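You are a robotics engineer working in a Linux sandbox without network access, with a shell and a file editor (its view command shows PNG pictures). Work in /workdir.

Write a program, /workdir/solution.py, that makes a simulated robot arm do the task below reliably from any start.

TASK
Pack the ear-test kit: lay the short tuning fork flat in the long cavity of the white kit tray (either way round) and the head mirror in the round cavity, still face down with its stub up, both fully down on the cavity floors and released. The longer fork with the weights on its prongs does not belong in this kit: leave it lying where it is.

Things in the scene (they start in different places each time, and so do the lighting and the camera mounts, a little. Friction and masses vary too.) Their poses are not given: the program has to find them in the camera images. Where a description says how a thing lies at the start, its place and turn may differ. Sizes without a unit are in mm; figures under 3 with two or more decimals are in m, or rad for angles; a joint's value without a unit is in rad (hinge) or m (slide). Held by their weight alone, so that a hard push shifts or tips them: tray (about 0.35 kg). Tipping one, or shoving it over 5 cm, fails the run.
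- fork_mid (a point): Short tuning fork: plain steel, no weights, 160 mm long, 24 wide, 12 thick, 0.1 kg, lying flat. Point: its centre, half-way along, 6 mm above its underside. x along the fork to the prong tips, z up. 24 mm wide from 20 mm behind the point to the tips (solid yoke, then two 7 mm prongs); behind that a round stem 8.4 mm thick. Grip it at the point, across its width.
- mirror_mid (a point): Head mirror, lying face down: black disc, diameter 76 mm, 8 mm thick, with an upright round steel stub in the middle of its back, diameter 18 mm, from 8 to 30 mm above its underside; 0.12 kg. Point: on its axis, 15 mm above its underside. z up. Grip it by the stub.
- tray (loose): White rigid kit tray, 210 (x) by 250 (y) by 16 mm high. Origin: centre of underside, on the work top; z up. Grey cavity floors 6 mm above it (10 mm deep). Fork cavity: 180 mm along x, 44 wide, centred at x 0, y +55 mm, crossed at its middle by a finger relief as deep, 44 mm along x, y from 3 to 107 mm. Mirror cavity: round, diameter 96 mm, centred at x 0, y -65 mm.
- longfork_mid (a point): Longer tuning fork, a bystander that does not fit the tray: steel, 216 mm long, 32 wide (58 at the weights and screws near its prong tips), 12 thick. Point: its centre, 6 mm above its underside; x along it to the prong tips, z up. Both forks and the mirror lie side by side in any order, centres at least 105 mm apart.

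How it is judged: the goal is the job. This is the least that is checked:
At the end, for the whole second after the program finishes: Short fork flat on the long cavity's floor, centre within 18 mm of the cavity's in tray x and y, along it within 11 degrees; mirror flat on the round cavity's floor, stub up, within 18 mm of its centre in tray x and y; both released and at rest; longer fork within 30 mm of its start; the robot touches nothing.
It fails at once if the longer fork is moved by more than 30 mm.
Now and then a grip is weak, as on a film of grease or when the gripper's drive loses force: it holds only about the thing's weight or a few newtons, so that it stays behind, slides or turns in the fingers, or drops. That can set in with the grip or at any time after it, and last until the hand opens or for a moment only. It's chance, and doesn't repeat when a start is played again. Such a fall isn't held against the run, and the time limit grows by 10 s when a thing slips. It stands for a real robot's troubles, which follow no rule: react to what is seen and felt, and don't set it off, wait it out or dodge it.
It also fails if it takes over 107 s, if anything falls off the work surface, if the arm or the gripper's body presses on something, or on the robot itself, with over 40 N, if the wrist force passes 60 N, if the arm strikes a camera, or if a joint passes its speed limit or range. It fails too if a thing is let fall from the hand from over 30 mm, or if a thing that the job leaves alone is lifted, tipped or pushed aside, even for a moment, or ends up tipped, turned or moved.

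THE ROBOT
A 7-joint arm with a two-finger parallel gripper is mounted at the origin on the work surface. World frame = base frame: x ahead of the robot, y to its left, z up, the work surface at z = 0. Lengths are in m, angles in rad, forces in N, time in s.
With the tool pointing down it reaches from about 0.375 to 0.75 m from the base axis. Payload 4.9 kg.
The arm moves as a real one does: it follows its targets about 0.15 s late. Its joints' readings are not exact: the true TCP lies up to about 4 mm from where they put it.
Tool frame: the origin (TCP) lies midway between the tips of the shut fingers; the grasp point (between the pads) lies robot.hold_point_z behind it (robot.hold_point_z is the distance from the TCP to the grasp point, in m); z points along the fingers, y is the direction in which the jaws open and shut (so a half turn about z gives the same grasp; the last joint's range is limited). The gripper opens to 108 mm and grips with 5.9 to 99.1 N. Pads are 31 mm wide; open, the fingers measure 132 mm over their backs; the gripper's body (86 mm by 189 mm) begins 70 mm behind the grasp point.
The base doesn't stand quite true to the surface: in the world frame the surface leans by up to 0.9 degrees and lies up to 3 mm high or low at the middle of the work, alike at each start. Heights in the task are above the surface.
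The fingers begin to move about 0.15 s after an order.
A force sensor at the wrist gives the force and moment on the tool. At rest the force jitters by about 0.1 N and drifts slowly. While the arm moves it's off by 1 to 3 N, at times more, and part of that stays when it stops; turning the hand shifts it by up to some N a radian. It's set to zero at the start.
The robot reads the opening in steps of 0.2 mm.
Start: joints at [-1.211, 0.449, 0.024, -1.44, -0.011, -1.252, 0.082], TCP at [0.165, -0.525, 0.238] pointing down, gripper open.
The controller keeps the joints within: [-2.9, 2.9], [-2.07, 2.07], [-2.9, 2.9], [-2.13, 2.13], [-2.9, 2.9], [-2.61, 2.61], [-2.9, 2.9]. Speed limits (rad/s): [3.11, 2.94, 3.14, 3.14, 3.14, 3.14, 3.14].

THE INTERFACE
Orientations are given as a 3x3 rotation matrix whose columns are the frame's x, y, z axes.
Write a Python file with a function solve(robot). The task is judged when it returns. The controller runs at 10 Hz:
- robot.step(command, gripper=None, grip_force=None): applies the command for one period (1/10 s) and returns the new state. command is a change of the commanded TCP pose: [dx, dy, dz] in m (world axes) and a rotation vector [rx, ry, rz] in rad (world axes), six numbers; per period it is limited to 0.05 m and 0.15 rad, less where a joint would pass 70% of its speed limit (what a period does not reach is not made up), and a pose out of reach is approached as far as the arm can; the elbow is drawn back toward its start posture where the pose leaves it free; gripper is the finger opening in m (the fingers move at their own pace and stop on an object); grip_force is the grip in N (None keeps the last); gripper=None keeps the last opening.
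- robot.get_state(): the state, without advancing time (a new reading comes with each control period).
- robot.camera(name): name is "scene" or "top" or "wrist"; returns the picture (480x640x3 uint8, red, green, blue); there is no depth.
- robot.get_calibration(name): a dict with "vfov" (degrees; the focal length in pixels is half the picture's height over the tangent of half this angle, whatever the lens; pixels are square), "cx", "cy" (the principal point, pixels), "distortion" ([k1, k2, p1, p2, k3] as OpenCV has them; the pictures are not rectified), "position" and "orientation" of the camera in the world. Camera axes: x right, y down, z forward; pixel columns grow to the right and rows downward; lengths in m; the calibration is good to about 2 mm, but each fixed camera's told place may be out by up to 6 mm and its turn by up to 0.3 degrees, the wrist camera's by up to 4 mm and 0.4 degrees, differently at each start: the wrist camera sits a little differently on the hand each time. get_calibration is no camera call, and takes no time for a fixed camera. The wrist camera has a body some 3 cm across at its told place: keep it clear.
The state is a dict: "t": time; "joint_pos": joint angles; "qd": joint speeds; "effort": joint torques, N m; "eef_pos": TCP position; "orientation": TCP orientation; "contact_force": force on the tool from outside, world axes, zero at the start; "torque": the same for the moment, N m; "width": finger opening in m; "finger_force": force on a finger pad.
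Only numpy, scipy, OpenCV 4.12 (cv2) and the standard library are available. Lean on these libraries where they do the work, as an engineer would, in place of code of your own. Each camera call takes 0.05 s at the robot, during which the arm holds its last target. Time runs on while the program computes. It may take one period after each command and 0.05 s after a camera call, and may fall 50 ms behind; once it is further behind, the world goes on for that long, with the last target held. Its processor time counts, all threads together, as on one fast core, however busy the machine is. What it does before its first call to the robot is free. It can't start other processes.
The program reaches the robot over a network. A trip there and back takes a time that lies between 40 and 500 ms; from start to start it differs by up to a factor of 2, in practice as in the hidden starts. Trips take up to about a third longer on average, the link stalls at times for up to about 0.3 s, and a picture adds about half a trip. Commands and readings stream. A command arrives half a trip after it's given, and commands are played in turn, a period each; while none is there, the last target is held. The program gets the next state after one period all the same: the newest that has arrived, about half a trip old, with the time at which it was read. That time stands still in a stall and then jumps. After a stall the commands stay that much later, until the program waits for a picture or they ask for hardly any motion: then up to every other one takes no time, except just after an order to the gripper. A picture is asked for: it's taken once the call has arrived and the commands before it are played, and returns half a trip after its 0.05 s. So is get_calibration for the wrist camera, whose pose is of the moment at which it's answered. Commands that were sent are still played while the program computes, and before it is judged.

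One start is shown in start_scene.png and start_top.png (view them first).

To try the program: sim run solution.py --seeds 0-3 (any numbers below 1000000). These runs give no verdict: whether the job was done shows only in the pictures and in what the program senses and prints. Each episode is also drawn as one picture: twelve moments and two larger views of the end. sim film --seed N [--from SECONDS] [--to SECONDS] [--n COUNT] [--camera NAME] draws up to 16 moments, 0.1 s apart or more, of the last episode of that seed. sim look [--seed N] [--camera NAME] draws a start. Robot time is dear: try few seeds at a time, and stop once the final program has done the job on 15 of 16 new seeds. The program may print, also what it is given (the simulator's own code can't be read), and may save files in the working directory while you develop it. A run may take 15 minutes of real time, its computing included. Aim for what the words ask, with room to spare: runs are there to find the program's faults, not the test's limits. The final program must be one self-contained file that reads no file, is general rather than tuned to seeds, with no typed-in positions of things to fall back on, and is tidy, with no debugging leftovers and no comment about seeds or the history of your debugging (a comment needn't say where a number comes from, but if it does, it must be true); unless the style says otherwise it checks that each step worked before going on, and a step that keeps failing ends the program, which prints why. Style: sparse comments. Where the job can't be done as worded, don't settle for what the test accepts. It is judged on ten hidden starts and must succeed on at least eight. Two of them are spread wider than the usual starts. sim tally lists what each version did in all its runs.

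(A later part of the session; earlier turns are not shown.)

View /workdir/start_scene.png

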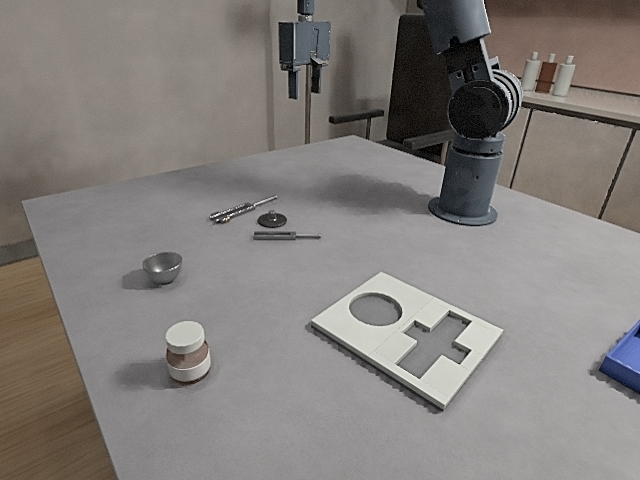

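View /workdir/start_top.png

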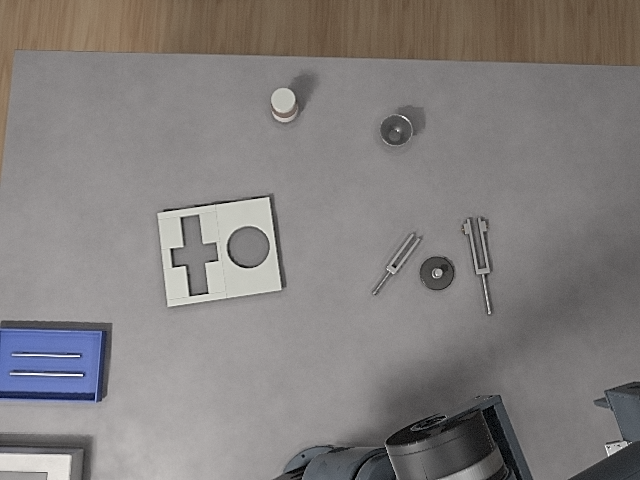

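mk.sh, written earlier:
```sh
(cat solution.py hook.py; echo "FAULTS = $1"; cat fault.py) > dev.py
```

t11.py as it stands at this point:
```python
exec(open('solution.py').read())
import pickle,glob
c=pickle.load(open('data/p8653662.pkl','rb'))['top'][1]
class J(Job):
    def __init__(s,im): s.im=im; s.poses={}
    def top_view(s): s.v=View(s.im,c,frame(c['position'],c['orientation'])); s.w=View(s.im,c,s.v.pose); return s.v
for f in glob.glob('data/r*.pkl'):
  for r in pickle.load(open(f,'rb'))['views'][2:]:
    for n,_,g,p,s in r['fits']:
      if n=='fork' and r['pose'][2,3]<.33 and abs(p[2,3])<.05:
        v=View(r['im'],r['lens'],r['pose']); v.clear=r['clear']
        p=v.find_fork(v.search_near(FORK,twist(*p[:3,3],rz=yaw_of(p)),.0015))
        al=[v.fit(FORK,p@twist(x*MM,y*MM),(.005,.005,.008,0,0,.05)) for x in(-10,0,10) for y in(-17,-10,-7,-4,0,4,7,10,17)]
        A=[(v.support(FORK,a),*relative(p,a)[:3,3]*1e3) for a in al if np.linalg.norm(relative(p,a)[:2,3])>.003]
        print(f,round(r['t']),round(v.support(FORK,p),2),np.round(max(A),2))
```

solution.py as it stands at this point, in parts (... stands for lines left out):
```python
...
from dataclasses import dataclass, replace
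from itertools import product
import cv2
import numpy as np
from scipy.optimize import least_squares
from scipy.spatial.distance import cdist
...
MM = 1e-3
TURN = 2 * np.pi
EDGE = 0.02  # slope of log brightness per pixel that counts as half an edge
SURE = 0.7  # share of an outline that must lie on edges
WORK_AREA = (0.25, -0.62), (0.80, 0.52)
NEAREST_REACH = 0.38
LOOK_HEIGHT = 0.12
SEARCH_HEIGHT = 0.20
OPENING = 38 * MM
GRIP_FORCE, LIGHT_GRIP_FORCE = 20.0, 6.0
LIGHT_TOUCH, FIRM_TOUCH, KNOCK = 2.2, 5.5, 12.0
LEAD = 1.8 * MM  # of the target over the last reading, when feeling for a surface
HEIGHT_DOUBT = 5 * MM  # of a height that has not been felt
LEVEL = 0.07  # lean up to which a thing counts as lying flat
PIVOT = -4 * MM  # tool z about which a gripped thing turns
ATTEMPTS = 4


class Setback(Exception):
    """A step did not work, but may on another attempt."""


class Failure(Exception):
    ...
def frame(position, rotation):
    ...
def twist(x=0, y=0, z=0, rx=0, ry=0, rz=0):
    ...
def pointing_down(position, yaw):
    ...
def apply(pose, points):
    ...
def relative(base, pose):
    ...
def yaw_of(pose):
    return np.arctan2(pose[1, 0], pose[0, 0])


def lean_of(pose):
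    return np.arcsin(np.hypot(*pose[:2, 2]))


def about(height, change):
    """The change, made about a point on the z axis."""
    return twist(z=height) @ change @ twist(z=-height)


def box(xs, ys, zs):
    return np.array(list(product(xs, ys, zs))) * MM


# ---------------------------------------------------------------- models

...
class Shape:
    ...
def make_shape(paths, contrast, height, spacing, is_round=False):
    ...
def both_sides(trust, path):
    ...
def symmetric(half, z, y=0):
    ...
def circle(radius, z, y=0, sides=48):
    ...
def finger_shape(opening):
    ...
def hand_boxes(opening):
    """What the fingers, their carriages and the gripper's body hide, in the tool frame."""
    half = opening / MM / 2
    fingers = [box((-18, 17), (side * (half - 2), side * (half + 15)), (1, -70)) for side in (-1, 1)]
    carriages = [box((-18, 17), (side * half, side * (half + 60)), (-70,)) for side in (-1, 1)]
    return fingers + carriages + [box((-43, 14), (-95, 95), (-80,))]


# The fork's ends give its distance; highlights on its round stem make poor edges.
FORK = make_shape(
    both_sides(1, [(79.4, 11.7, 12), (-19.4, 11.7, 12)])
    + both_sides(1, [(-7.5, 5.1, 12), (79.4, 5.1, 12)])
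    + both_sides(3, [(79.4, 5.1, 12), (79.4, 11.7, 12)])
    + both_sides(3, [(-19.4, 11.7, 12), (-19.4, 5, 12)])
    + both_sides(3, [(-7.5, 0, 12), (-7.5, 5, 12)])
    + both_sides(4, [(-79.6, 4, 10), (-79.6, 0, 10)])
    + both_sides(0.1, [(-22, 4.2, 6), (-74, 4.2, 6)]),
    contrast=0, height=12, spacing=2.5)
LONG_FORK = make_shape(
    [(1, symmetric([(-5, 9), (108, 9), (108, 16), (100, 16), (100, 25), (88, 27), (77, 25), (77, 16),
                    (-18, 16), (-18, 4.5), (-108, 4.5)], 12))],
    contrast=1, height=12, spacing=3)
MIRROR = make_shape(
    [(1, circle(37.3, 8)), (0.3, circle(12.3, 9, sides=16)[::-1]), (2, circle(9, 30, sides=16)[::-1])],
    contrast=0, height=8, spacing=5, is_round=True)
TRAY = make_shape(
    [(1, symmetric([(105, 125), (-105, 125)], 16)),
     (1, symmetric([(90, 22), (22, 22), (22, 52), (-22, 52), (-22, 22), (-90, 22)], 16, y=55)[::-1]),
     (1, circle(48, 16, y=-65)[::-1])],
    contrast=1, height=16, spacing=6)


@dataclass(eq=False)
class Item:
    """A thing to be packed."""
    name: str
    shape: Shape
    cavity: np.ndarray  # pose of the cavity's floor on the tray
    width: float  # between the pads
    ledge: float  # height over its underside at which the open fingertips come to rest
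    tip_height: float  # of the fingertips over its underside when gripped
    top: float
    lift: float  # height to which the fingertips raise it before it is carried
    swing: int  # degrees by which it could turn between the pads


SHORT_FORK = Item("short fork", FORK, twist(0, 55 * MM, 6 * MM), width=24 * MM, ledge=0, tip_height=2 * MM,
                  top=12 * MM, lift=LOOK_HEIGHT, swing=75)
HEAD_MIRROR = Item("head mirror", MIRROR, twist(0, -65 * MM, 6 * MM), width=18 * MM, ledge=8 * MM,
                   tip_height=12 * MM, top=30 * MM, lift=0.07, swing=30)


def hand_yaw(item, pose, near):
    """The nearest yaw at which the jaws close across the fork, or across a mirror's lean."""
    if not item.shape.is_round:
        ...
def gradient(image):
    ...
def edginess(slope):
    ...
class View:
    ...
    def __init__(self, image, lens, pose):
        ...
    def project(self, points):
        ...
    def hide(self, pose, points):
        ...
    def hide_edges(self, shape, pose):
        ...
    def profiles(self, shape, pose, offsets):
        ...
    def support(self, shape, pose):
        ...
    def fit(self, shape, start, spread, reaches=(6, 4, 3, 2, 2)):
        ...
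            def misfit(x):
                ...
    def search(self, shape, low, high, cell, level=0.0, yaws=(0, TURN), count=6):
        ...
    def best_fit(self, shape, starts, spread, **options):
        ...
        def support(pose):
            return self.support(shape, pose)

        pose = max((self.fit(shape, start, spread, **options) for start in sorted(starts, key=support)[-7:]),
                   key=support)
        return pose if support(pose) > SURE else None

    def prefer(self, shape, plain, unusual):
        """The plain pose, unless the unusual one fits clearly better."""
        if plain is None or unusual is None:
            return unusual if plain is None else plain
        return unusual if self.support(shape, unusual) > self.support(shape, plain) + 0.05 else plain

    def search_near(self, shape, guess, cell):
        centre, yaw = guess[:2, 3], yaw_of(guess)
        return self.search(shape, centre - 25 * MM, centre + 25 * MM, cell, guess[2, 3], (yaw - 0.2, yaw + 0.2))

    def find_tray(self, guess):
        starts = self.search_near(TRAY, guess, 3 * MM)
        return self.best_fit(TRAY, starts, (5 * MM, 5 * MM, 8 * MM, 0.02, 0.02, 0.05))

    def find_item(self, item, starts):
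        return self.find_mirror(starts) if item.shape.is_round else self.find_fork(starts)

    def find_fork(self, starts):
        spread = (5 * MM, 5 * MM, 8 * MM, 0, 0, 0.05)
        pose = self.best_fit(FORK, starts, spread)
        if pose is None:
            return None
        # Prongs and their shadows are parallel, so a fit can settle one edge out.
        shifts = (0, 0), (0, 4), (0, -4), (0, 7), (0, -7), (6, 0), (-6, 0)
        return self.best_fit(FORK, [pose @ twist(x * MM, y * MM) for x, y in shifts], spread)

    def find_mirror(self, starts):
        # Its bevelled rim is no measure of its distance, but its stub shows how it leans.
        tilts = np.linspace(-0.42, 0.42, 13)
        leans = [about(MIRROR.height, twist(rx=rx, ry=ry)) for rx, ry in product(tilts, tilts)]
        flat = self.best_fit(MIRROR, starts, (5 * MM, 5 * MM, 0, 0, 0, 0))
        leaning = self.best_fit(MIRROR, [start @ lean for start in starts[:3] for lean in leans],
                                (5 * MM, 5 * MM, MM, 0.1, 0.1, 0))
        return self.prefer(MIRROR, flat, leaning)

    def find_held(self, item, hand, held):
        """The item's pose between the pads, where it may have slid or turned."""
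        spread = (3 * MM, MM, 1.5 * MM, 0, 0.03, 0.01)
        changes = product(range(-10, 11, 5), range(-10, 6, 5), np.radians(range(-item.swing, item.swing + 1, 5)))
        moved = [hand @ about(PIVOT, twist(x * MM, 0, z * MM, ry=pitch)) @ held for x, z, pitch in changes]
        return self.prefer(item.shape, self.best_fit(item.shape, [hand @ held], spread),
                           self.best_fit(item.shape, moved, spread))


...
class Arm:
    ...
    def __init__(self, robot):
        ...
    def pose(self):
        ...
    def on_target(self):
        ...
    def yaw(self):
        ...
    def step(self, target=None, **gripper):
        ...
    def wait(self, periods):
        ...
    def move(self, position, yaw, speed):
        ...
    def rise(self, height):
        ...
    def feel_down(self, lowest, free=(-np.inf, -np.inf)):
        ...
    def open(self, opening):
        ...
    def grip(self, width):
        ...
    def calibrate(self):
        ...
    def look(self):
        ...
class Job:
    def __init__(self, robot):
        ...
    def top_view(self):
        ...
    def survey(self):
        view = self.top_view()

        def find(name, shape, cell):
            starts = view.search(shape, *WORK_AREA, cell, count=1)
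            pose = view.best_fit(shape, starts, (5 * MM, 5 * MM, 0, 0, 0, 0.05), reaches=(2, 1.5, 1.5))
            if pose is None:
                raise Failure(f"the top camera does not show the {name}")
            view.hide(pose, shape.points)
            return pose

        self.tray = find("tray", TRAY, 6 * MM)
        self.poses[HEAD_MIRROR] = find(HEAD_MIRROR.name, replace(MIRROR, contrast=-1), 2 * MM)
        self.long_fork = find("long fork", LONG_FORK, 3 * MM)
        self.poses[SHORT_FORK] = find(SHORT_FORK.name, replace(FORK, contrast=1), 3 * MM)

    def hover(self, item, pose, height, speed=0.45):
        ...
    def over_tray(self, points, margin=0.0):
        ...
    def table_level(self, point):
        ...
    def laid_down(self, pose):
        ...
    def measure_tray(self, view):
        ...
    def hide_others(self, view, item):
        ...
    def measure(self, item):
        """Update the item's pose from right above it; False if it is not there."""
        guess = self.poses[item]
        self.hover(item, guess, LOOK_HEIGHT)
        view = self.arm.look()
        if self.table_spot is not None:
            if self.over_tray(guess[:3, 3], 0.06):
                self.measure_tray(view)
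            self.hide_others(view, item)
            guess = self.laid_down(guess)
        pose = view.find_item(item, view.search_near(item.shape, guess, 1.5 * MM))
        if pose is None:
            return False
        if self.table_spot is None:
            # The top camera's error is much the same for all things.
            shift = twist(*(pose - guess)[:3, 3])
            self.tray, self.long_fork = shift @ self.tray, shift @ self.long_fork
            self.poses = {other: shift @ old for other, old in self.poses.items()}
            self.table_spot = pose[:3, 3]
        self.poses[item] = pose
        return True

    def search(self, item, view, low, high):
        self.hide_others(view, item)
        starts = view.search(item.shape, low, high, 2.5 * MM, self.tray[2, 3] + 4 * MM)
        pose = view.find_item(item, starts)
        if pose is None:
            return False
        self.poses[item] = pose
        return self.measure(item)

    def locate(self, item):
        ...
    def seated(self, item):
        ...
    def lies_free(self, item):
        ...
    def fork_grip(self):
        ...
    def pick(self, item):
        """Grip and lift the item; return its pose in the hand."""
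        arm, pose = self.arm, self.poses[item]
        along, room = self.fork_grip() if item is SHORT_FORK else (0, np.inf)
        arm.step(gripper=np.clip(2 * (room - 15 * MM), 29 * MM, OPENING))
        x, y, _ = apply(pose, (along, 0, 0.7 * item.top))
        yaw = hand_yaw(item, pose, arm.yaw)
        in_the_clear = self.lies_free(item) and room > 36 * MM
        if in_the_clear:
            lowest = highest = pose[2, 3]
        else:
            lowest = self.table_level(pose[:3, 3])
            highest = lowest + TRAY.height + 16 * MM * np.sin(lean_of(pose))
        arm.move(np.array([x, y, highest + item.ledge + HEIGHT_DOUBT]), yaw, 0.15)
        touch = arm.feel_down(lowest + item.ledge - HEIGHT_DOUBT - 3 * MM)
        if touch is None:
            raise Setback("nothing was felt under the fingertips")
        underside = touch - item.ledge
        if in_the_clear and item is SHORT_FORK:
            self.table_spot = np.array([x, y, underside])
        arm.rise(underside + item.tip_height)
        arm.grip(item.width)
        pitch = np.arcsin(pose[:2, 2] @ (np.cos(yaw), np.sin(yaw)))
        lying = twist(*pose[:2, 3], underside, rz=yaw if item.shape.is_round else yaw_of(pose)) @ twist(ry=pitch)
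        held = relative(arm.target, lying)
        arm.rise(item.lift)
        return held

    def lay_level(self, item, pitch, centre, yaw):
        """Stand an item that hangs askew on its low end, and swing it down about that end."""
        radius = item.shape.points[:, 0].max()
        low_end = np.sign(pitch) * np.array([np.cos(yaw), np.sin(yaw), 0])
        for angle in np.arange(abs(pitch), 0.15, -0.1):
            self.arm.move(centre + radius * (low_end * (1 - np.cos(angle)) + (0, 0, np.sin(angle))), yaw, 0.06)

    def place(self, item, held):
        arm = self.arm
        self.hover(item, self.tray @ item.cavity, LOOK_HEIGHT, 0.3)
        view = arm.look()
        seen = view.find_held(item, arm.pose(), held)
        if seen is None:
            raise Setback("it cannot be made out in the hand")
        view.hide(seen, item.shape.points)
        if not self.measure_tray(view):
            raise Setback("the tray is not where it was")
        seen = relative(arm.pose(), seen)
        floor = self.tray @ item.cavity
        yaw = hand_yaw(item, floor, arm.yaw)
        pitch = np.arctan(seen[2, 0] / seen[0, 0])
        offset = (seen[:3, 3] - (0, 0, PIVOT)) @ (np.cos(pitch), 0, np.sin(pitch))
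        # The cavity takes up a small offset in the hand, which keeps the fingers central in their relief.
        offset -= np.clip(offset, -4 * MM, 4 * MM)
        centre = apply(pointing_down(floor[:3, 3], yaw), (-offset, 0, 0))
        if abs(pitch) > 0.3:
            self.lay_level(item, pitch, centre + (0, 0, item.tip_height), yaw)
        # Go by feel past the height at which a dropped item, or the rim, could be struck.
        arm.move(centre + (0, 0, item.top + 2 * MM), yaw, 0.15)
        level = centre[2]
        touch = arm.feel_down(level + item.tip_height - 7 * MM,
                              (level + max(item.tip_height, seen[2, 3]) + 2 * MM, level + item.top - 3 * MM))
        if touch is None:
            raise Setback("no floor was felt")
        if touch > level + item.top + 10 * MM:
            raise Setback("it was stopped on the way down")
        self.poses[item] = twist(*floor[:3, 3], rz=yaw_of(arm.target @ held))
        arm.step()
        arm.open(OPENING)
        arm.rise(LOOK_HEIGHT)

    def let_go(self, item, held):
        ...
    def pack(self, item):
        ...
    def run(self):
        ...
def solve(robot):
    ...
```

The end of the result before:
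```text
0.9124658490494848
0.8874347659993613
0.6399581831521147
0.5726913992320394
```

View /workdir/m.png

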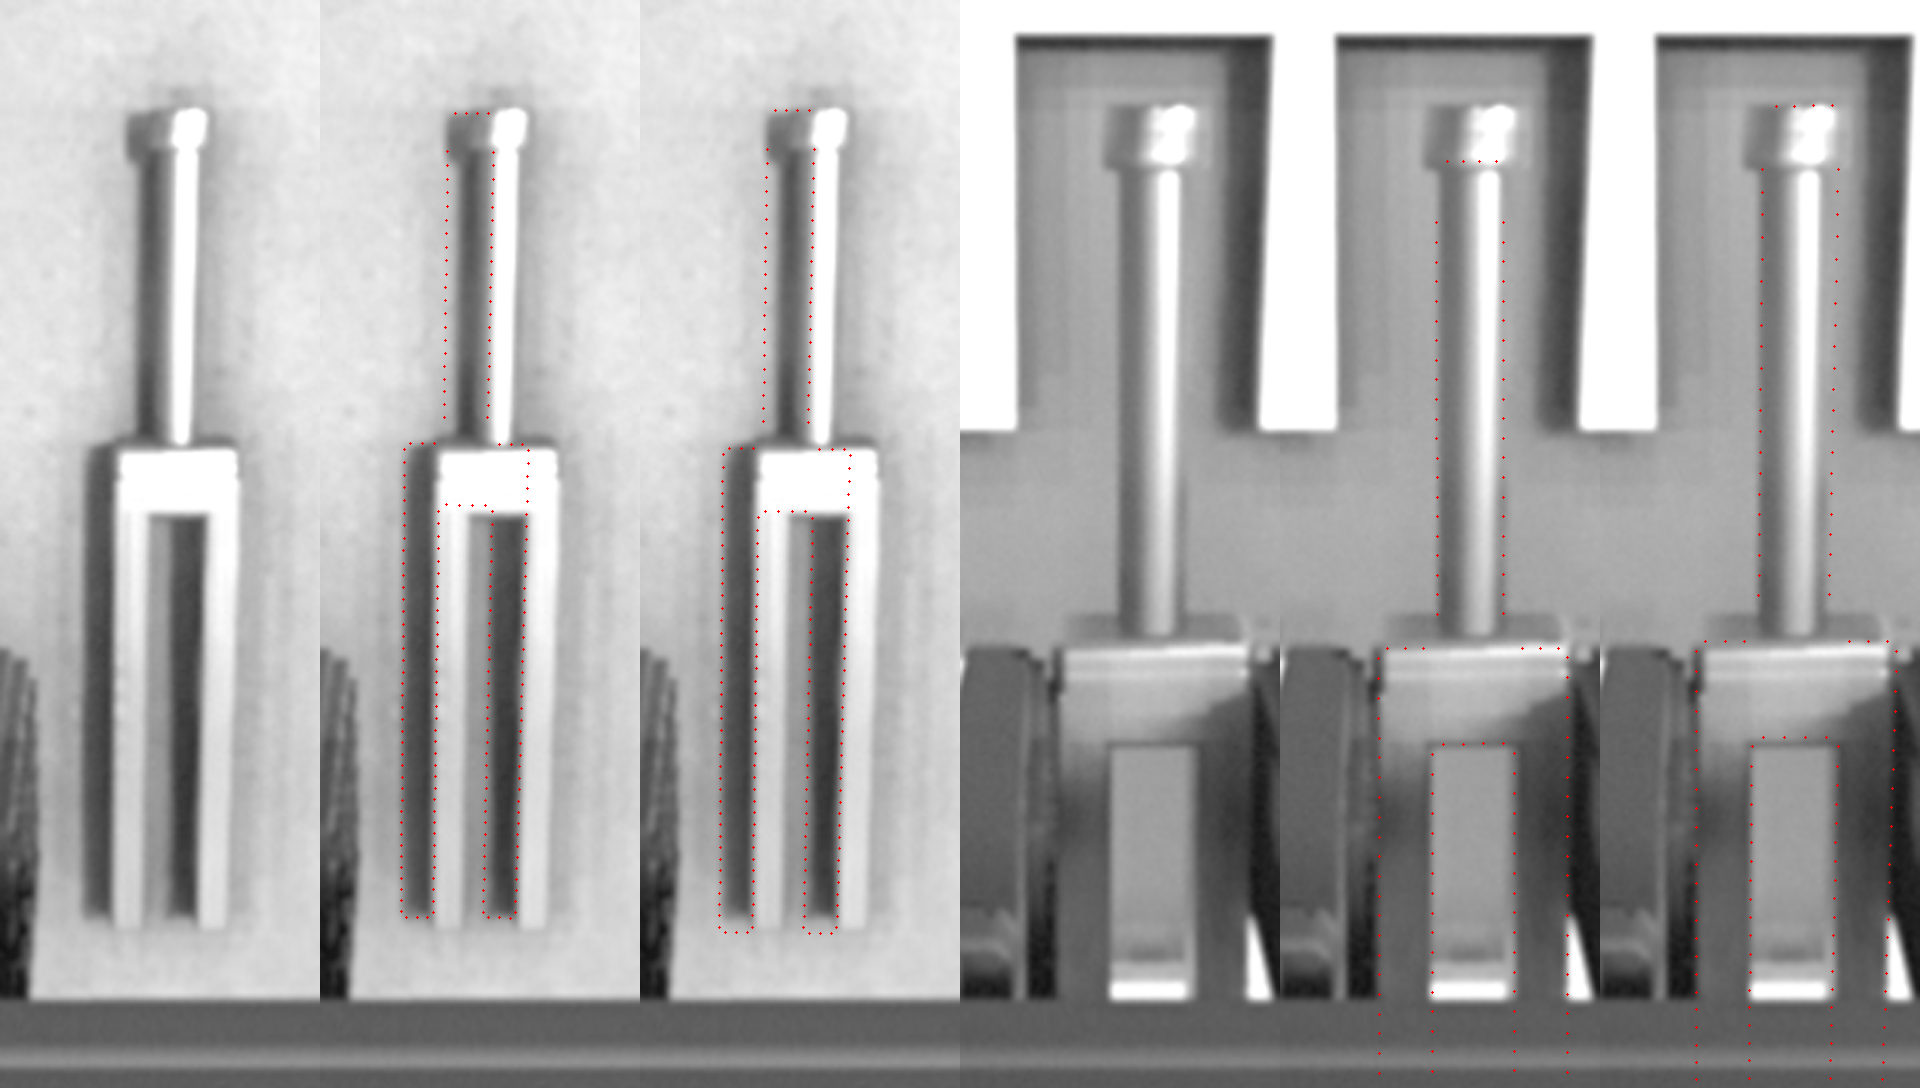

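```bash
cd /workdir; mkdir -p looks2; (cat solution.py; cat <<'E'

import pickle
def solve(robot):
    j = Job(robot); j.arm.calibrate(); j.survey(); j.arm.step(gripper=OPENING)
    g = j.poses[SHORT_FORK]; j.hover(SHORT_FORK, g, LOOK_HEIGHT); v = j.arm.look()
    pickle.dump((dict(v.__dict__), g), open('looks2/%d.pkl' % (abs(g[0, 3]) * 1e9 % 1e6), 'wb'))
E
) > dev.py; sim run dev.py --seeds 8-27 | grep -c ran; ls looks2 | wc -l
```

```text
20
20
```

```bash
cd /workdir; cat > t13.py <<'E'
exec(open('solution.py').read())
import pickle,glob
np.set_printoptions(precision=2,suppress=True,linewidth=170)
def cases():
    for f in sorted(glob.glob('looks2/*.pkl')):
        d,g=pickle.load(open(f,'rb')); v=View.__new__(View); v.__dict__=d; yield f[7:-4],v,g,0
    for f in sorted(glob.glob('data/r*.pkl')):
        for k,r in enumerate(pickle.load(open(f,'rb'))['views']):
            for n,_,g,p,s in r['fits']:
                if n=='fork' and r['pose'][2,3]<.33 and abs(p[2,3])<.05:
                    v=View(r['im'],r['lens'],r['pose']); v.clear=r['clear']; yield f[5:-4]+f'_{k}',v,twist(*p[:2,3],0 if k==2 else p[2,3],rz=yaw_of(p)),0 if k==2 else 6
plane=lambda p:3.7+4.5*(p[0,3]-.55)+8.7*p[1,3]
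B=replace(FORK,contrast=1)
if __name__=='__main__':
  for name,v,g,lv in cases():
    p=v.find_fork(v.search_near(FORK,g,.0015))
    al=[v.fit(S,p@twist(x*MM,y*MM),(.005,.005,.008,0,0,.05)) for S in (FORK,B) for x in(-6,0,6) for y in(-10,-7,-4,0,4,7,10)]
    A=sorted([(v.support(FORK,a),v.support(B,a),*relative(p,a)[:2,3]*1e3,a[2,3]*1e3-plane(a)-lv) for a in al],key=lambda a:-a[0]-.5*a[1])
    alt=[a for a in A if abs(a[3]-A[0][3])>2.5][0]
    print(name,'cur z %.1f'%(p[2,3]*1e3-plane(p)-lv),np.array(A[0]),np.array(alt))
E
python3 t13.py
```

```text
116167 cur z 5.3 [ 0.91  0.81  1.    0.46 -1.6 ] [ 0.46  0.37  1.23 -7.41 -2.5 ]
125857 cur z 0.5 [ 0.97  0.97  0.07 -0.02  0.71] [  0.72   0.55  18.26   6.46 -70.68]
234186 cur z -2.0 [ 0.98  0.98  0.33  0.02 -2.74] [  0.77   0.62  20.96   7.41 -74.74]
379680 cur z -1.3 [ 0.96  0.94 -0.01 -0.   -1.28] [ 0.76  0.14 -0.4   6.38 -0.42]
383728 cur z -2.3 [ 0.91  0.88 -0.02  0.01 -2.47] [ 0.82  0.06 -1.6  -6.86 -4.32]
424080 cur z 1.2 [ 0.88  0.78  0.39  0.08 -0.94] [ 0.45  0.35 -0.39 -8.    4.34]
433343 cur z 0.9 [ 0.97  0.96 -0.01 -0.15  0.62] [ 0.83  0.02  6.72  6.76 -0.19]
484798 cur z 0.0 [ 0.96  0.92 -0.07 -0.04  0.16] [ 0.49  0.38 -0.16 -8.04  1.31]
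498933 cur z -1.5 [ 0.95  0.94 -0.02 -0.   -1.51] [ 0.89  0.06 -2.65 -5.81 -6.34]
501121 cur z 0.9 [0.88 0.83 0.07 0.02 0.54] [ 0.86  0.09  0.49 -5.16 -1.84]
604997 cur z -0.0 [ 0.93  0.92  0.11  0.02 -0.47] [ 0.89  0.04  0.36 -6.23 -7.72]
606769 cur z -1.2 [ 0.95  0.85 -0.   -0.   -1.21] [ 0.55  0.25  0.34 -5.4   0.74]
615525 cur z -1.7 [ 0.96  0.95  0.18  0.02 -1.26] [ 0.83  0.04 -1.83 -7.51 -3.41]
680483 cur z -0.3 [ 0.95  0.93  0.06 -0.   -0.28] [ 0.89  0.04 -1.98 -7.09 -3.38]
709550 cur z -1.9 [ 0.95  0.94 -0.03 -0.02 -2.18] [ 0.86  0.05  0.84 -7.05 -6.15]
764100 cur z -1.3 [ 0.97  0.97  0.    0.   -1.34] [  0.69   0.4    3.26   3.17 -16.32]
776706 cur z 0.4 [ 0.97  0.96  0.03 -0.    0.35] [ 0.9   0.07  1.03  6.93 -5.77]
813965 cur z 0.5 [ 0.93  0.92  0.01  0.02 -0.3 ] [  0.83   0.1   -4.54   5.04 -17.98]
864389 cur z -0.6 [ 0.97  0.95 -0.03 -0.   -0.65] [ 0.69  0.39  2.68 -4.82  6.84]
959811 cur z -0.4 [ 0.98  0.96 -0.1  -0.   -0.73] [ 0.73  0.6  -0.05 -3.22 -0.85]
r183916_2 cur z -2.0 [ 0.89  0.86 -0.01 -0.02 -1.67] [ 0.81  0.17 -0.14 -4.29 -2.55]
r183916_5 cur z 0.9 [ 0.94  0.9  -0.32 -0.08 -0.71] [ 0.88  0.08 -2.55 -5.69 -4.81]
r251143_2 cur z -0.2 [ 0.97  0.97  0.03 -0.   -0.22] [  0.82   0.09   6.88  -5.64 -28.08]
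r251143_3 cur z 4.7 [0.86 0.85 0.01 0.   4.63] [  0.66   0.32   7.37   8.9  -19.71]
r251143_5 cur z 1.9 [ 0.98  0.98  0.   -0.    1.88] [0.65 0.28 0.36 6.47 0.42]
r331877_2 cur z -2.6 [ 0.94  0.94  0.   -0.01 -2.55] [ 0.73  0.15 -0.07 -6.76 -0.91]
r331877_4 cur z 1.5 [ 0.97  0.97  0.   -0.03  1.46] [0.76 0.42 1.61 5.5  5.13]
r431867_2 cur z -0.9 [ 0.95  0.92  0.16  0.02 -1.63] [ 0.86  0.17 -0.06  3.45  0.06]
r431867_4 cur z 6.5 [ 0.94  0.91 -0.01 -0.    6.49] [ 0.7   0.48 -0.12  2.98  7.44]
r431867_6 cur z -0.1 [ 0.96  0.95 -0.01  0.   -0.08] [ 0.78  0.36 -1.52  5.86  8.18]
r431867_11 cur z 0.3 [0.96 0.96 0.   0.   0.29] [  0.71   0.5   -1.25 -10.62   3.77]
r503463_2 cur z -0.4 [ 0.97  0.95  0.02 -0.   -0.57] [ 0.81  0.02  7.33 -6.68  0.74]
r508071_2 cur z -0.3 [ 0.94  0.91 -0.01  0.   -0.23] [ 0.63  0.44  1.03 -9.45  1.82]
r508071_4 cur z 0.4 [ 0.97  0.97  0.08 -0.01  0.37] [0.75 0.66 0.33 4.8  0.37]
r527828_2 cur z -0.5 [ 0.96  0.96 -0.1   0.01 -0.92] [ 0.65  0.31 -0.44  5.83  2.16]
r527828_4 cur z 1.2 [0.97 0.97 0.01 0.01 1.16] [ 0.74  0.52  1.25 -6.09 -2.01]
r838054_2 cur z 0.2 [ 0.98  0.97 -0.01 -0.    0.14] [ 0.88  0.01  2.58 -7.47 -5.45]
r838054_4 cur z 1.0 [ 0.96  0.95 -0.01 -0.02  0.94] [ 0.7   0.51  1.62 -9.29  5.54]
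r839153_2 cur z -0.5 [ 0.97  0.96  0.01  0.01 -0.25] [0.59 0.42 2.18 4.91 4.56]
r839153_4 cur z 0.8 [0.96 0.93 0.   0.01 0.76] [ 0.68  0.55  2.57 -8.49  5.96]
r861942_2 cur z -7.5 [ 0.92  0.9  -0.1   5.61 -1.56] [ 0.91  0.06  0.   -0.   -7.46]
r861942_4 cur z 0.5 [ 0.96  0.96 -0.    0.    0.47] [  0.7    0.61  -0.59 -15.87   0.98]
```

```bash
cd /workdir; python3 - <<'E'
s=open('solution.py').read()
def rep(a,b):
    global s
    assert s.count(a)==1,a; s=s.replace(a,b)
def between(a,b,new):
    global s
    i=s.index(a); j=s.index(b,i); s=s[:i]+new+s[j:]
rep("LONG_FORK = make_shape(","BRIGHT_FORK = replace(FORK, contrast=1)\nLONG_FORK = make_shape(")
rep("replace(FORK, contrast=1), 3 * MM)","BRIGHT_FORK, 3 * MM)")
between("    def find_item","    def find_mirror",'''    def find_item(self, item, search):
        """The item's pose, or None; search gives the starts for a shape."""
        return self.find_mirror(search(MIRROR)) if item.shape.is_round else self.find_fork(search)

    def find_fork(self, search):
        spread = (5 * MM, 5 * MM, 8 * MM, 0, 0, 0.05)
        shifts = (0, 0), (0, 4), (0, -4), (0, 7), (0, -7), (6, 0), (-6, 0)
        # Its shadow has the same outline but is dark, so a bright fork is looked for first.
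        for shape in BRIGHT_FORK, FORK:
            pose = self.best_fit(shape, search(shape), spread)
            if pose is not None:
                return self.best_fit(shape, [pose @ twist(x * MM, y * MM) for x, y in shifts], spread)
        return None

''')
rep("view.find_item(item, view.search_near(item.shape, guess, 1.5 * MM))","view.find_item(item, lambda shape: view.search_near(shape, guess, 1.5 * MM))")
rep('''        starts = view.search(item.shape, low, high, 2.5 * MM, self.tray[2, 3] + 4 * MM)
        pose = view.find_item(item, starts)
''','''        level = self.tray[2, 3] + 4 * MM
        pose = view.find_item(item, lambda shape: view.search(shape, low, high, 2.5 * MM, level))
''')
rep("def prefer(self, shape, plain, unusual):","def prefer(self, shape, plain, unusual, margin):")
rep("plain) + 0.05 else","plain) + margin else")
rep("flat, leaning)","flat, leaning, 0.05)")
rep("self.best_fit(item.shape, moved, spread))","self.best_fit(item.shape, moved, spread), 0.1)")
rep('''(0, np.inf)
        arm.step(gripper=np.clip(2 * (room - 15 * MM), 29 * MM, OPENING))
''','''(0, OPENING)
        arm.step(gripper=min(room, WIDE_OPENING))
''')
rep("OPENING = 38 * MM","OPENING, WIDE_OPENING = 38 * MM, 48 * MM")
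rep("            lowest = highest = pose[2, 3]\n","            lowest, highest = pose[2, 3], max(pose[2, 3], 0)\n")
rep("LEAD = 1.8 * MM","LEAD = 1.6 * MM")
open('solution.py','w').write(s)
E
cat > t14.py <<'E'
from t13 import *
Z=[]
for name,v,g,lv in cases():
    p=v.find_fork(lambda sh:v.search_near(sh,g,.0015)); Z.append((round(p[2,3]*1e3-plane(p)-lv,1),round(v.support(B,p),2)))
print(np.array(Z).T)
for f in sorted(glob.glob('data/r*.pkl')):
    for k,r in enumerate(pickle.load(open(f,'rb'))['views']):
        if 'held' in r:
            it=SHORT_FORK if 'fork' in r['held'][0] else HEAD_MIRROR; e=r['held'][1]
            v=View(r['im'],r['lens'],r['pose'])
            L=pickle.load(open(f,'rb'))['log']; s=min(L,key=lambda l:abs(l[1]['t']-r['t']-1))[1]
            T=[l[0] for l in L if l[1]['t']<=r['t']][-1]
            for b in hand_boxes(it.width): v.hide(T,b)
            p=v.find_held(it,T,relative(T,e)); pl=v.fit(it.shape,e,(3*MM,MM,1.5*MM,0,.03,.01)); d=relative(e,p)
            print(f,k,it.name,d[:3,3]*1e3,round(np.degrees(lean_of(d)),1),'sup %.2f plain %.2f'%(v.support(it.shape,p),v.support(it.shape,pl)))
E
python3 t14.py
```

```text
[[-2.2   0.7  -2.   -2.1  -2.6  -1.    0.6   0.   -1.9   0.6  -0.5  -1.6  -2.   -0.8  -2.3  -1.4   0.3  -0.5  -1.7  -0.8  -1.6  -0.7  -0.2   4.7   1.9  -2.6   1.5
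  -1.6   6.3  -0.1   0.3  -1.2  -6.4   0.4  -0.5   1.2  -1.2   0.9  -1.3   0.8  -0.6   0.4 ]
 [ 0.82  0.97  0.97  0.94  0.88  0.78  0.96  0.92  0.95  0.83  0.92  0.85  0.95  0.93  0.95  0.97  0.96  0.92  0.95  0.96  0.86  0.9   0.97  0.85  0.98  0.94  0.97
   0.92  0.9   0.95  0.96  0.95  0.91  0.97  0.96  0.97  0.97  0.95  0.96  0.93  0.89  0.96]]
data/r183916.pkl 7 head mirror [1.11 0.48 0.89] 1.3 sup 0.94 plain 0.94
data/r251143.pkl 4 short fork [-0.86  0.07 -0.15] 1.2 sup 0.83 plain 0.83
data/r251143.pkl 7 head mirror [1.05 0.54 0.94] 0.9 sup 0.96 plain 0.96
data/r331877.pkl 3 short fork [-0.42  0.1   0.48] 0.4 sup 0.94 plain 0.94
data/r331877.pkl 6 head mirror [-0.59  0.69  0.42] 1.2 sup 0.95 plain 0.95
data/r431867.pkl 3 short fork [-16.71  -0.11  -3.41] 68.2 sup 0.90 plain 0.62
data/r431867.pkl 5 short fork [ 0.66 -0.24 -3.59] 2.0 sup 0.86 plain 0.86
data/r431867.pkl 9 head mirror [ 2.87  0.11 -1.  ] 1.3 sup 0.95 plain 0.95
data/r508071.pkl 3 short fork [-1.67 -0.01  1.2 ] 1.1 sup 0.87 plain 0.87
data/r508071.pkl 6 head mirror [-0.76  0.73  1.05] 1.2 sup 0.94 plain 0.94
data/r838054.pkl 3 short fork [-0.01 -0.33 -0.32] 0.4 sup 0.91 plain 0.91
data/r838054.pkl 6 head mirror [-0.66  0.69  0.08] 2.2 sup 0.96 plain 0.96
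data/r839153.pkl 3 short fork [ 0.23 -0.38 -1.28] 1.5 sup 0.87 plain 0.87
data/r861942.pkl 3 short fork [ 0.07 -0.09  1.22] 0.4 sup 0.88 plain 0.88
data/r861942.pkl 6 head mirror [0.65 0.26 0.35] 2.5 sup 0.94 plain 0.94
```

```bash
cd /workdir; cat > t15.py <<'E'
from t13 import *
R=pickle.load(open('data/r431867.pkl','rb')); r=R['views'][3]; e=r['held'][1]; v=View(r['im'],r['lens'],r['pose'])
T=[l[0] for l in R['log'] if l[1]['t']<=r['t']][-1]
for b in hand_boxes(.024): v.hide(T,b)
ps=[r['fits'][0][3],v.find_held(SHORT_FORK,T,relative(T,e))]
for a in (25,35,45):
    p=v.best_fit(FORK,[T@about(PIVOT,twist(x*MM,0,z*MM,ry=-np.radians(a)))@relative(T,e) for x in range(-16,17,2) for z in range(-16,17,2)],(3*MM,MM,1.5*MM,0,.01,.01)); ps.append(p)
out=[]
for p in [None]+ps:
    im=cv2.cvtColor(np.clip((np.exp(v.grey)-40)*1.8,0,255).astype('u1'),cv2.COLOR_GRAY2BGR); im=cv2.resize(im[60:410,300:410],(308,980))
    if p is not None:
        print(v.support(FORK,p),relative(T,p)[:3,3]*1e3,np.degrees(lean_of(p)))
        for u in v.project(apply(p,FORK.points)): cv2.circle(im,tuple(np.round((u-(300,60)+.5)*2.8-.5).astype(int)),1,(0,0,255),-1)
    out.append(im)
cv2.imwrite('m.png',np.hstack(out))
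E
python3 t15.py
```

View /workdir/m.png

```text
0.9031442416324637 [16.83  0.24  4.81] 68.29174042448088
0.9016144886688956 [16.73  0.23  5.08] 68.28091163499793
```

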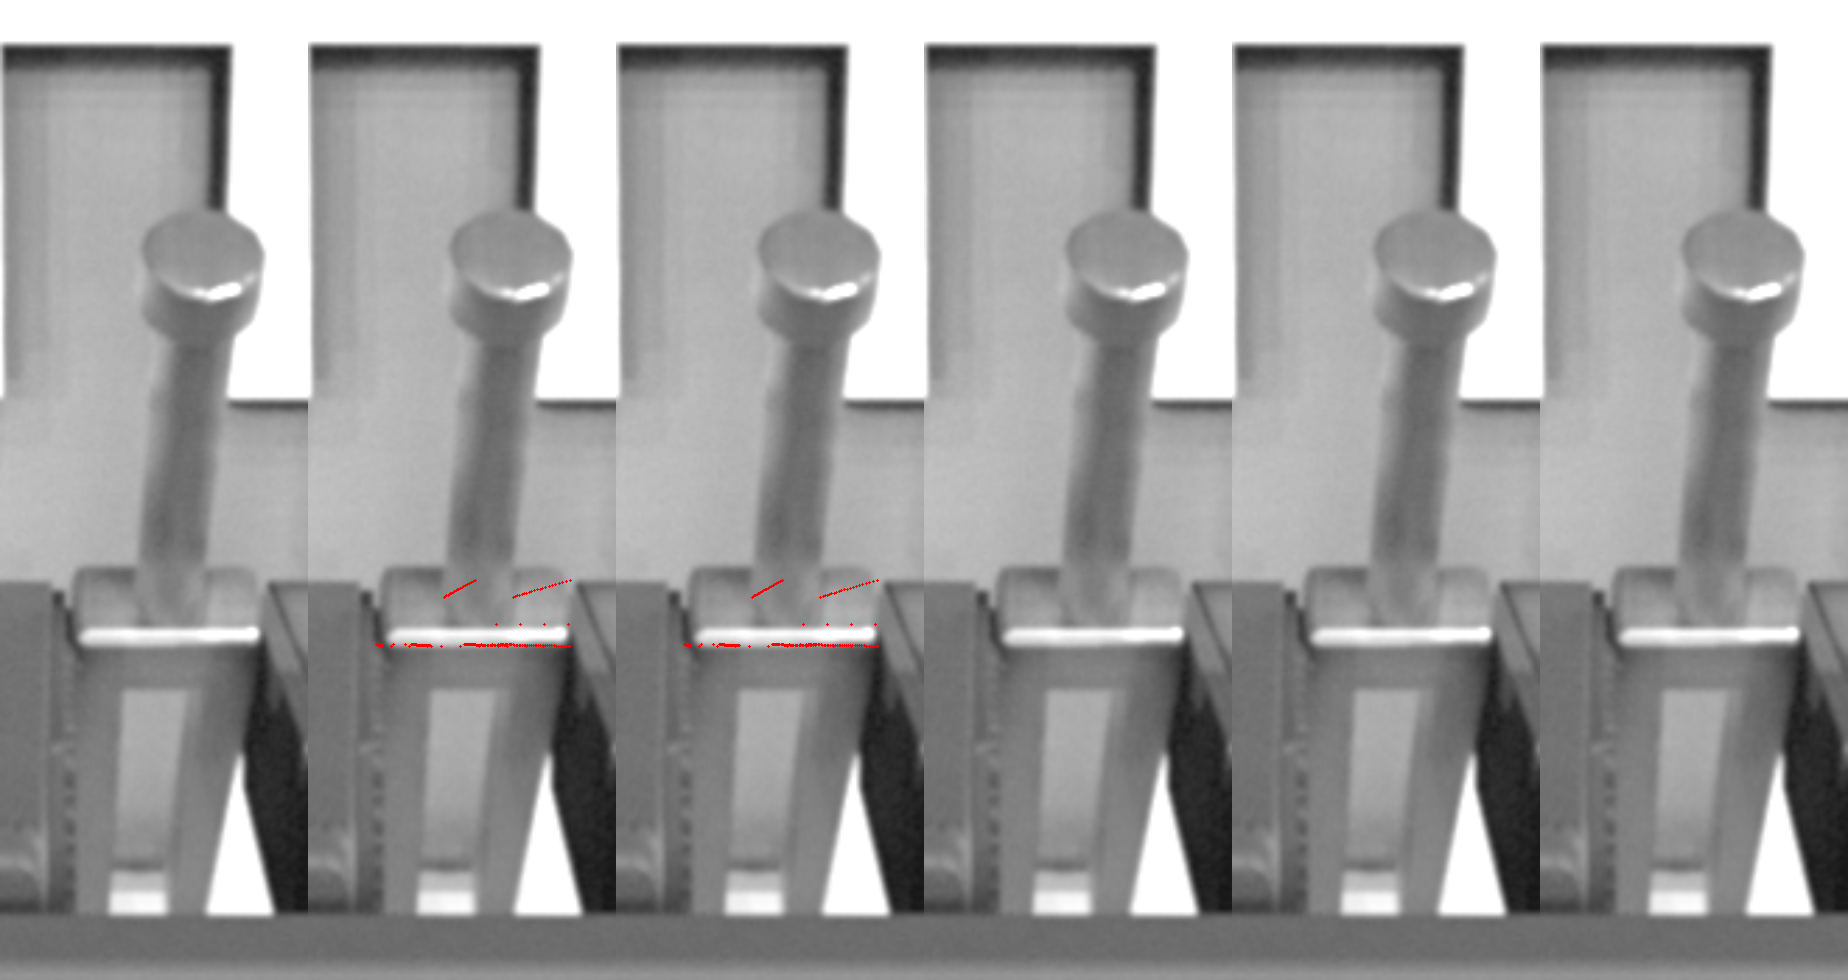

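```bash
cd /workdir; python3 - <<'E'
s=open('solution.py').read()
def rep(a,b):
    global s
    assert s.count(a)==1,a; s=s.replace(a,b)
def between(a,b,new):
    global s
    i=s.index(a); j=s.index(b,i); s=s[:i]+new+s[j:]
rep("    swing: int  # degrees by which it could turn between the pads\n","")
rep(", swing=75","");rep(", swing=30","")
rep("np.radians(range(-item.swing, item.swing + 1, 5))","np.radians(range(-20, 21, 5))")
rep("where it may have slid or turned.","where it may have slid or turned a little; else None.")
between("    def lay_level","        # Go by feel past",'''    def lay_level(self, held, centre, yaw):
        """Lay down a fork that hangs askew, its heavier prongs low, by swinging it about their tips.

        At whatever angle it hangs, the tips meet the floor at the same place on this arc.
        """
        to_tips = np.sign(held[0, 0]) * np.array([np.cos(yaw), np.sin(yaw), 0])
        for angle in np.arange(1.2, 0.15, -0.1):
            self.arm.move(centre + 80 * MM * (to_tips * (0.95 - np.cos(angle)) + (0, 0, np.sin(angle))), yaw, 0.1)
            self.arm.step(grip_force=LIGHT_GRIP_FORCE)

    def place(self, item, held):
        arm = self.arm
        self.hover(item, self.tray @ item.cavity, LOOK_HEIGHT, 0.3)
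        view = arm.look()
        seen = view.find_held(item, arm.pose(), held)
        if seen is not None:
            held = relative(arm.pose(), seen)
        view.hide(arm.pose() @ held, item.shape.points)
        if not self.measure_tray(view):
            raise Setback("the tray is not where it was")
        floor = self.tray @ item.cavity
        yaw = hand_yaw(item, floor, arm.yaw)
        # The cavity takes up a small offset in the hand, which keeps the fingers central in their relief.
        offset = held[0, 3] - np.clip(held[0, 3], -4 * MM, 4 * MM)
        centre = apply(pointing_down(floor[:3, 3], yaw), (-offset, 0, 0))
        if seen is None:
            print(f"{item.name}: it has shifted in the grip")
            if item is SHORT_FORK:
                self.lay_level(held, centre + (0, 0, item.tip_height), yaw)
''')
rep("seen[2, 3]) + 2 * MM","held[2, 3]) + 2 * MM")
rep("PIVOT = -4 * MM  # tool z about which a gripped thing turns\n","")
rep("hand @ about(PIVOT, twist(x * MM, 0, z * MM, ry=pitch)) @ held","hand @ twist(x * MM, 0, z * MM, ry=pitch) @ held")
rep('''def about(height, change):
    """The change, made about a point on the z axis."""
    return twist(z=height) @ change @ twist(z=-height)


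''','')
rep("leans = [about(MIRROR.height, twist(rx=rx, ry=ry)) for rx, ry in product(tilts, tilts)]","leans = [twist(z=MIRROR.height, rx=rx, ry=ry) @ twist(z=-MIRROR.height) for rx, ry in product(tilts, tilts)]")
open('solution.py','w').write(s)
E
sh mk.sh "{'short fork':[('pitch',42)]}"; sim run dev.py --seeds 41
sh mk.sh "{'short fork':[('pitch',28)],'head mirror':[('drop',(-10,-95,0),0,.065)]}"; sim run dev.py --seeds 47
sh mk.sh "{'short fork':[('drop',(0,-25,0),5,.045)]}"; sim run dev.py --seeds 102
```

```text
seed 41: stopped at 6.96 s: the program stopped with an error, or used up its computing time (6.96 s, 2.48 s of it while the program computed)
  peaks (forces smoothed over 0.04 s; joint_speed as a share of its limit): {'wrist_N': 2.19, 'joint_speed': 0.21}
  printed:
    Traceback (most recent call last):
      File "/workdir/dev.py", line 785, in solve
        try: _solve(robot)
             ~~~~~~^^^^^^^
      File "/workdir/dev.py", line 728, in solve
        Job(robot).run()
        ~~~~~~~~~~~~~~^^
      File "/workdir/dev.py", line 721, in run
        self.pack(SHORT_FORK)
        ~~~~~~~~~^^^^^^^^^^^^
      File "/workdir/dev.py", line 700, in pack
        self.locate(item)
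        ~~~~~~~~~~~^^^^^^
      File "/workdir/dev.py", line 756, in lo
        try: _lo(self, item)
             ~~~^^^^^^^^^^^^
      File "/workdir/dev.py", line 569, in locate
        if self.measure(item):
           ~~~~~~~~~~~~^^^^^^
      File "/workdir/dev.py", line 546, in measure
        pose = view.find_item(item, lambda shape: view.search_near(shape, guess, 1.5 * MM))
      File "/workdir/dev.py", line 746, in ff
        s = self.support(shape, p); self.rec['fits'].append((n, shape.points, starts[0], p, s))
                                                                              ~~~~~~^^^
    TypeError: 'function' object is not subscriptable
    data/r431867.pkl
seed 41 drawn, picture: /workdir/pics/film_47_41.png
1 run
seed 47: stopped at 7.27 s: the program stopped with an error, or used up its computing time (7.27 s, 2.31 s of it while the program computed)
  peaks (forces smoothed over 0.04 s; joint_speed as a share of its limit): {'wrist_N': 1.39, 'joint_speed': 0.25}
  printed:
    Traceback (most recent call last):
      File "/workdir/dev.py", line 785, in solve
        try: _solve(robot)
             ~~~~~~^^^^^^^
      File "/workdir/dev.py", line 728, in solve
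        Job(robot).run()
        ~~~~~~~~~~~~~~^^
      File "/workdir/dev.py", line 721, in run
        self.pack(SHORT_FORK)
        ~~~~~~~~~^^^^^^^^^^^^
      File "/workdir/dev.py", line 700, in pack
        self.locate(item)
        ~~~~~~~~~~~^^^^^^
      File "/workdir/dev.py", line 756, in lo
        try: _lo(self, item)
             ~~~^^^^^^^^^^^^
      File "/workdir/dev.py", line 569, in locate
        if self.measure(item):
           ~~~~~~~~~~~~^^^^^^
      File "/workdir/dev.py", line 546, in measure
        pose = view.find_item(item, lambda shape: view.search_near(shape, guess, 1.5 * MM))
      File "/workdir/dev.py", line 746, in ff
        s = self.support(shape, p); self.rec['fits'].append((n, shape.points, starts[0], p, s))
                                                                              ~~~~~~^^^
    TypeError: 'function' object is not subscriptable
    data/r838054.pkl
seed 47 drawn, picture: /workdir/pics/film_48_47.png
1 run
seed 102: stopped at 7.75 s: the program stopped with an error, or used up its computing time (7.75 s, 2.37 s of it while the program computed)
  peaks (forces smoothed over 0.04 s; joint_speed as a share of its limit): {'wrist_N': 1.74, 'joint_speed': 0.2}
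  printed:
    Traceback (most recent call last):
      File "/workdir/dev.py", line 785, in solve
        try: _solve(robot)
             ~~~~~~^^^^^^^
      File "/workdir/dev.py", line 728, in solve
        Job(robot).run()
        ~~~~~~~~~~~~~~^^
      File "/workdir/dev.py", line 721, in run
        self.pack(SHORT_FORK)
        ~~~~~~~~~^^^^^^^^^^^^
      File "/workdir/dev.py", line 700, in pack
        self.locate(item)
        ~~~~~~~~~~~^^^^^^
      File "/workdir/dev.py", line 756, in lo
        try: _lo(self, item)
             ~~~^^^^^^^^^^^^
      File "/workdir/dev.py", line 569, in locate
        if self.measure(item):
           ~~~~~~~~~~~~^^^^^^
      File "/workdir/dev.py", line 546, in measure
        pose = view.find_item(item, lambda shape: view.search_near(shape, guess, 1.5 * MM))
      File "/workdir/dev.py", line 746, in ff
        s = self.support(shape, p); self.rec['fits'].append((n, shape.points, starts[0], p, s))
                                                                              ~~~~~~^^^
    TypeError: 'function' object is not subscriptable
    data/r861942.pkl
seed 102 drawn, picture: /workdir/pics/film_49_102.png
1 run
```

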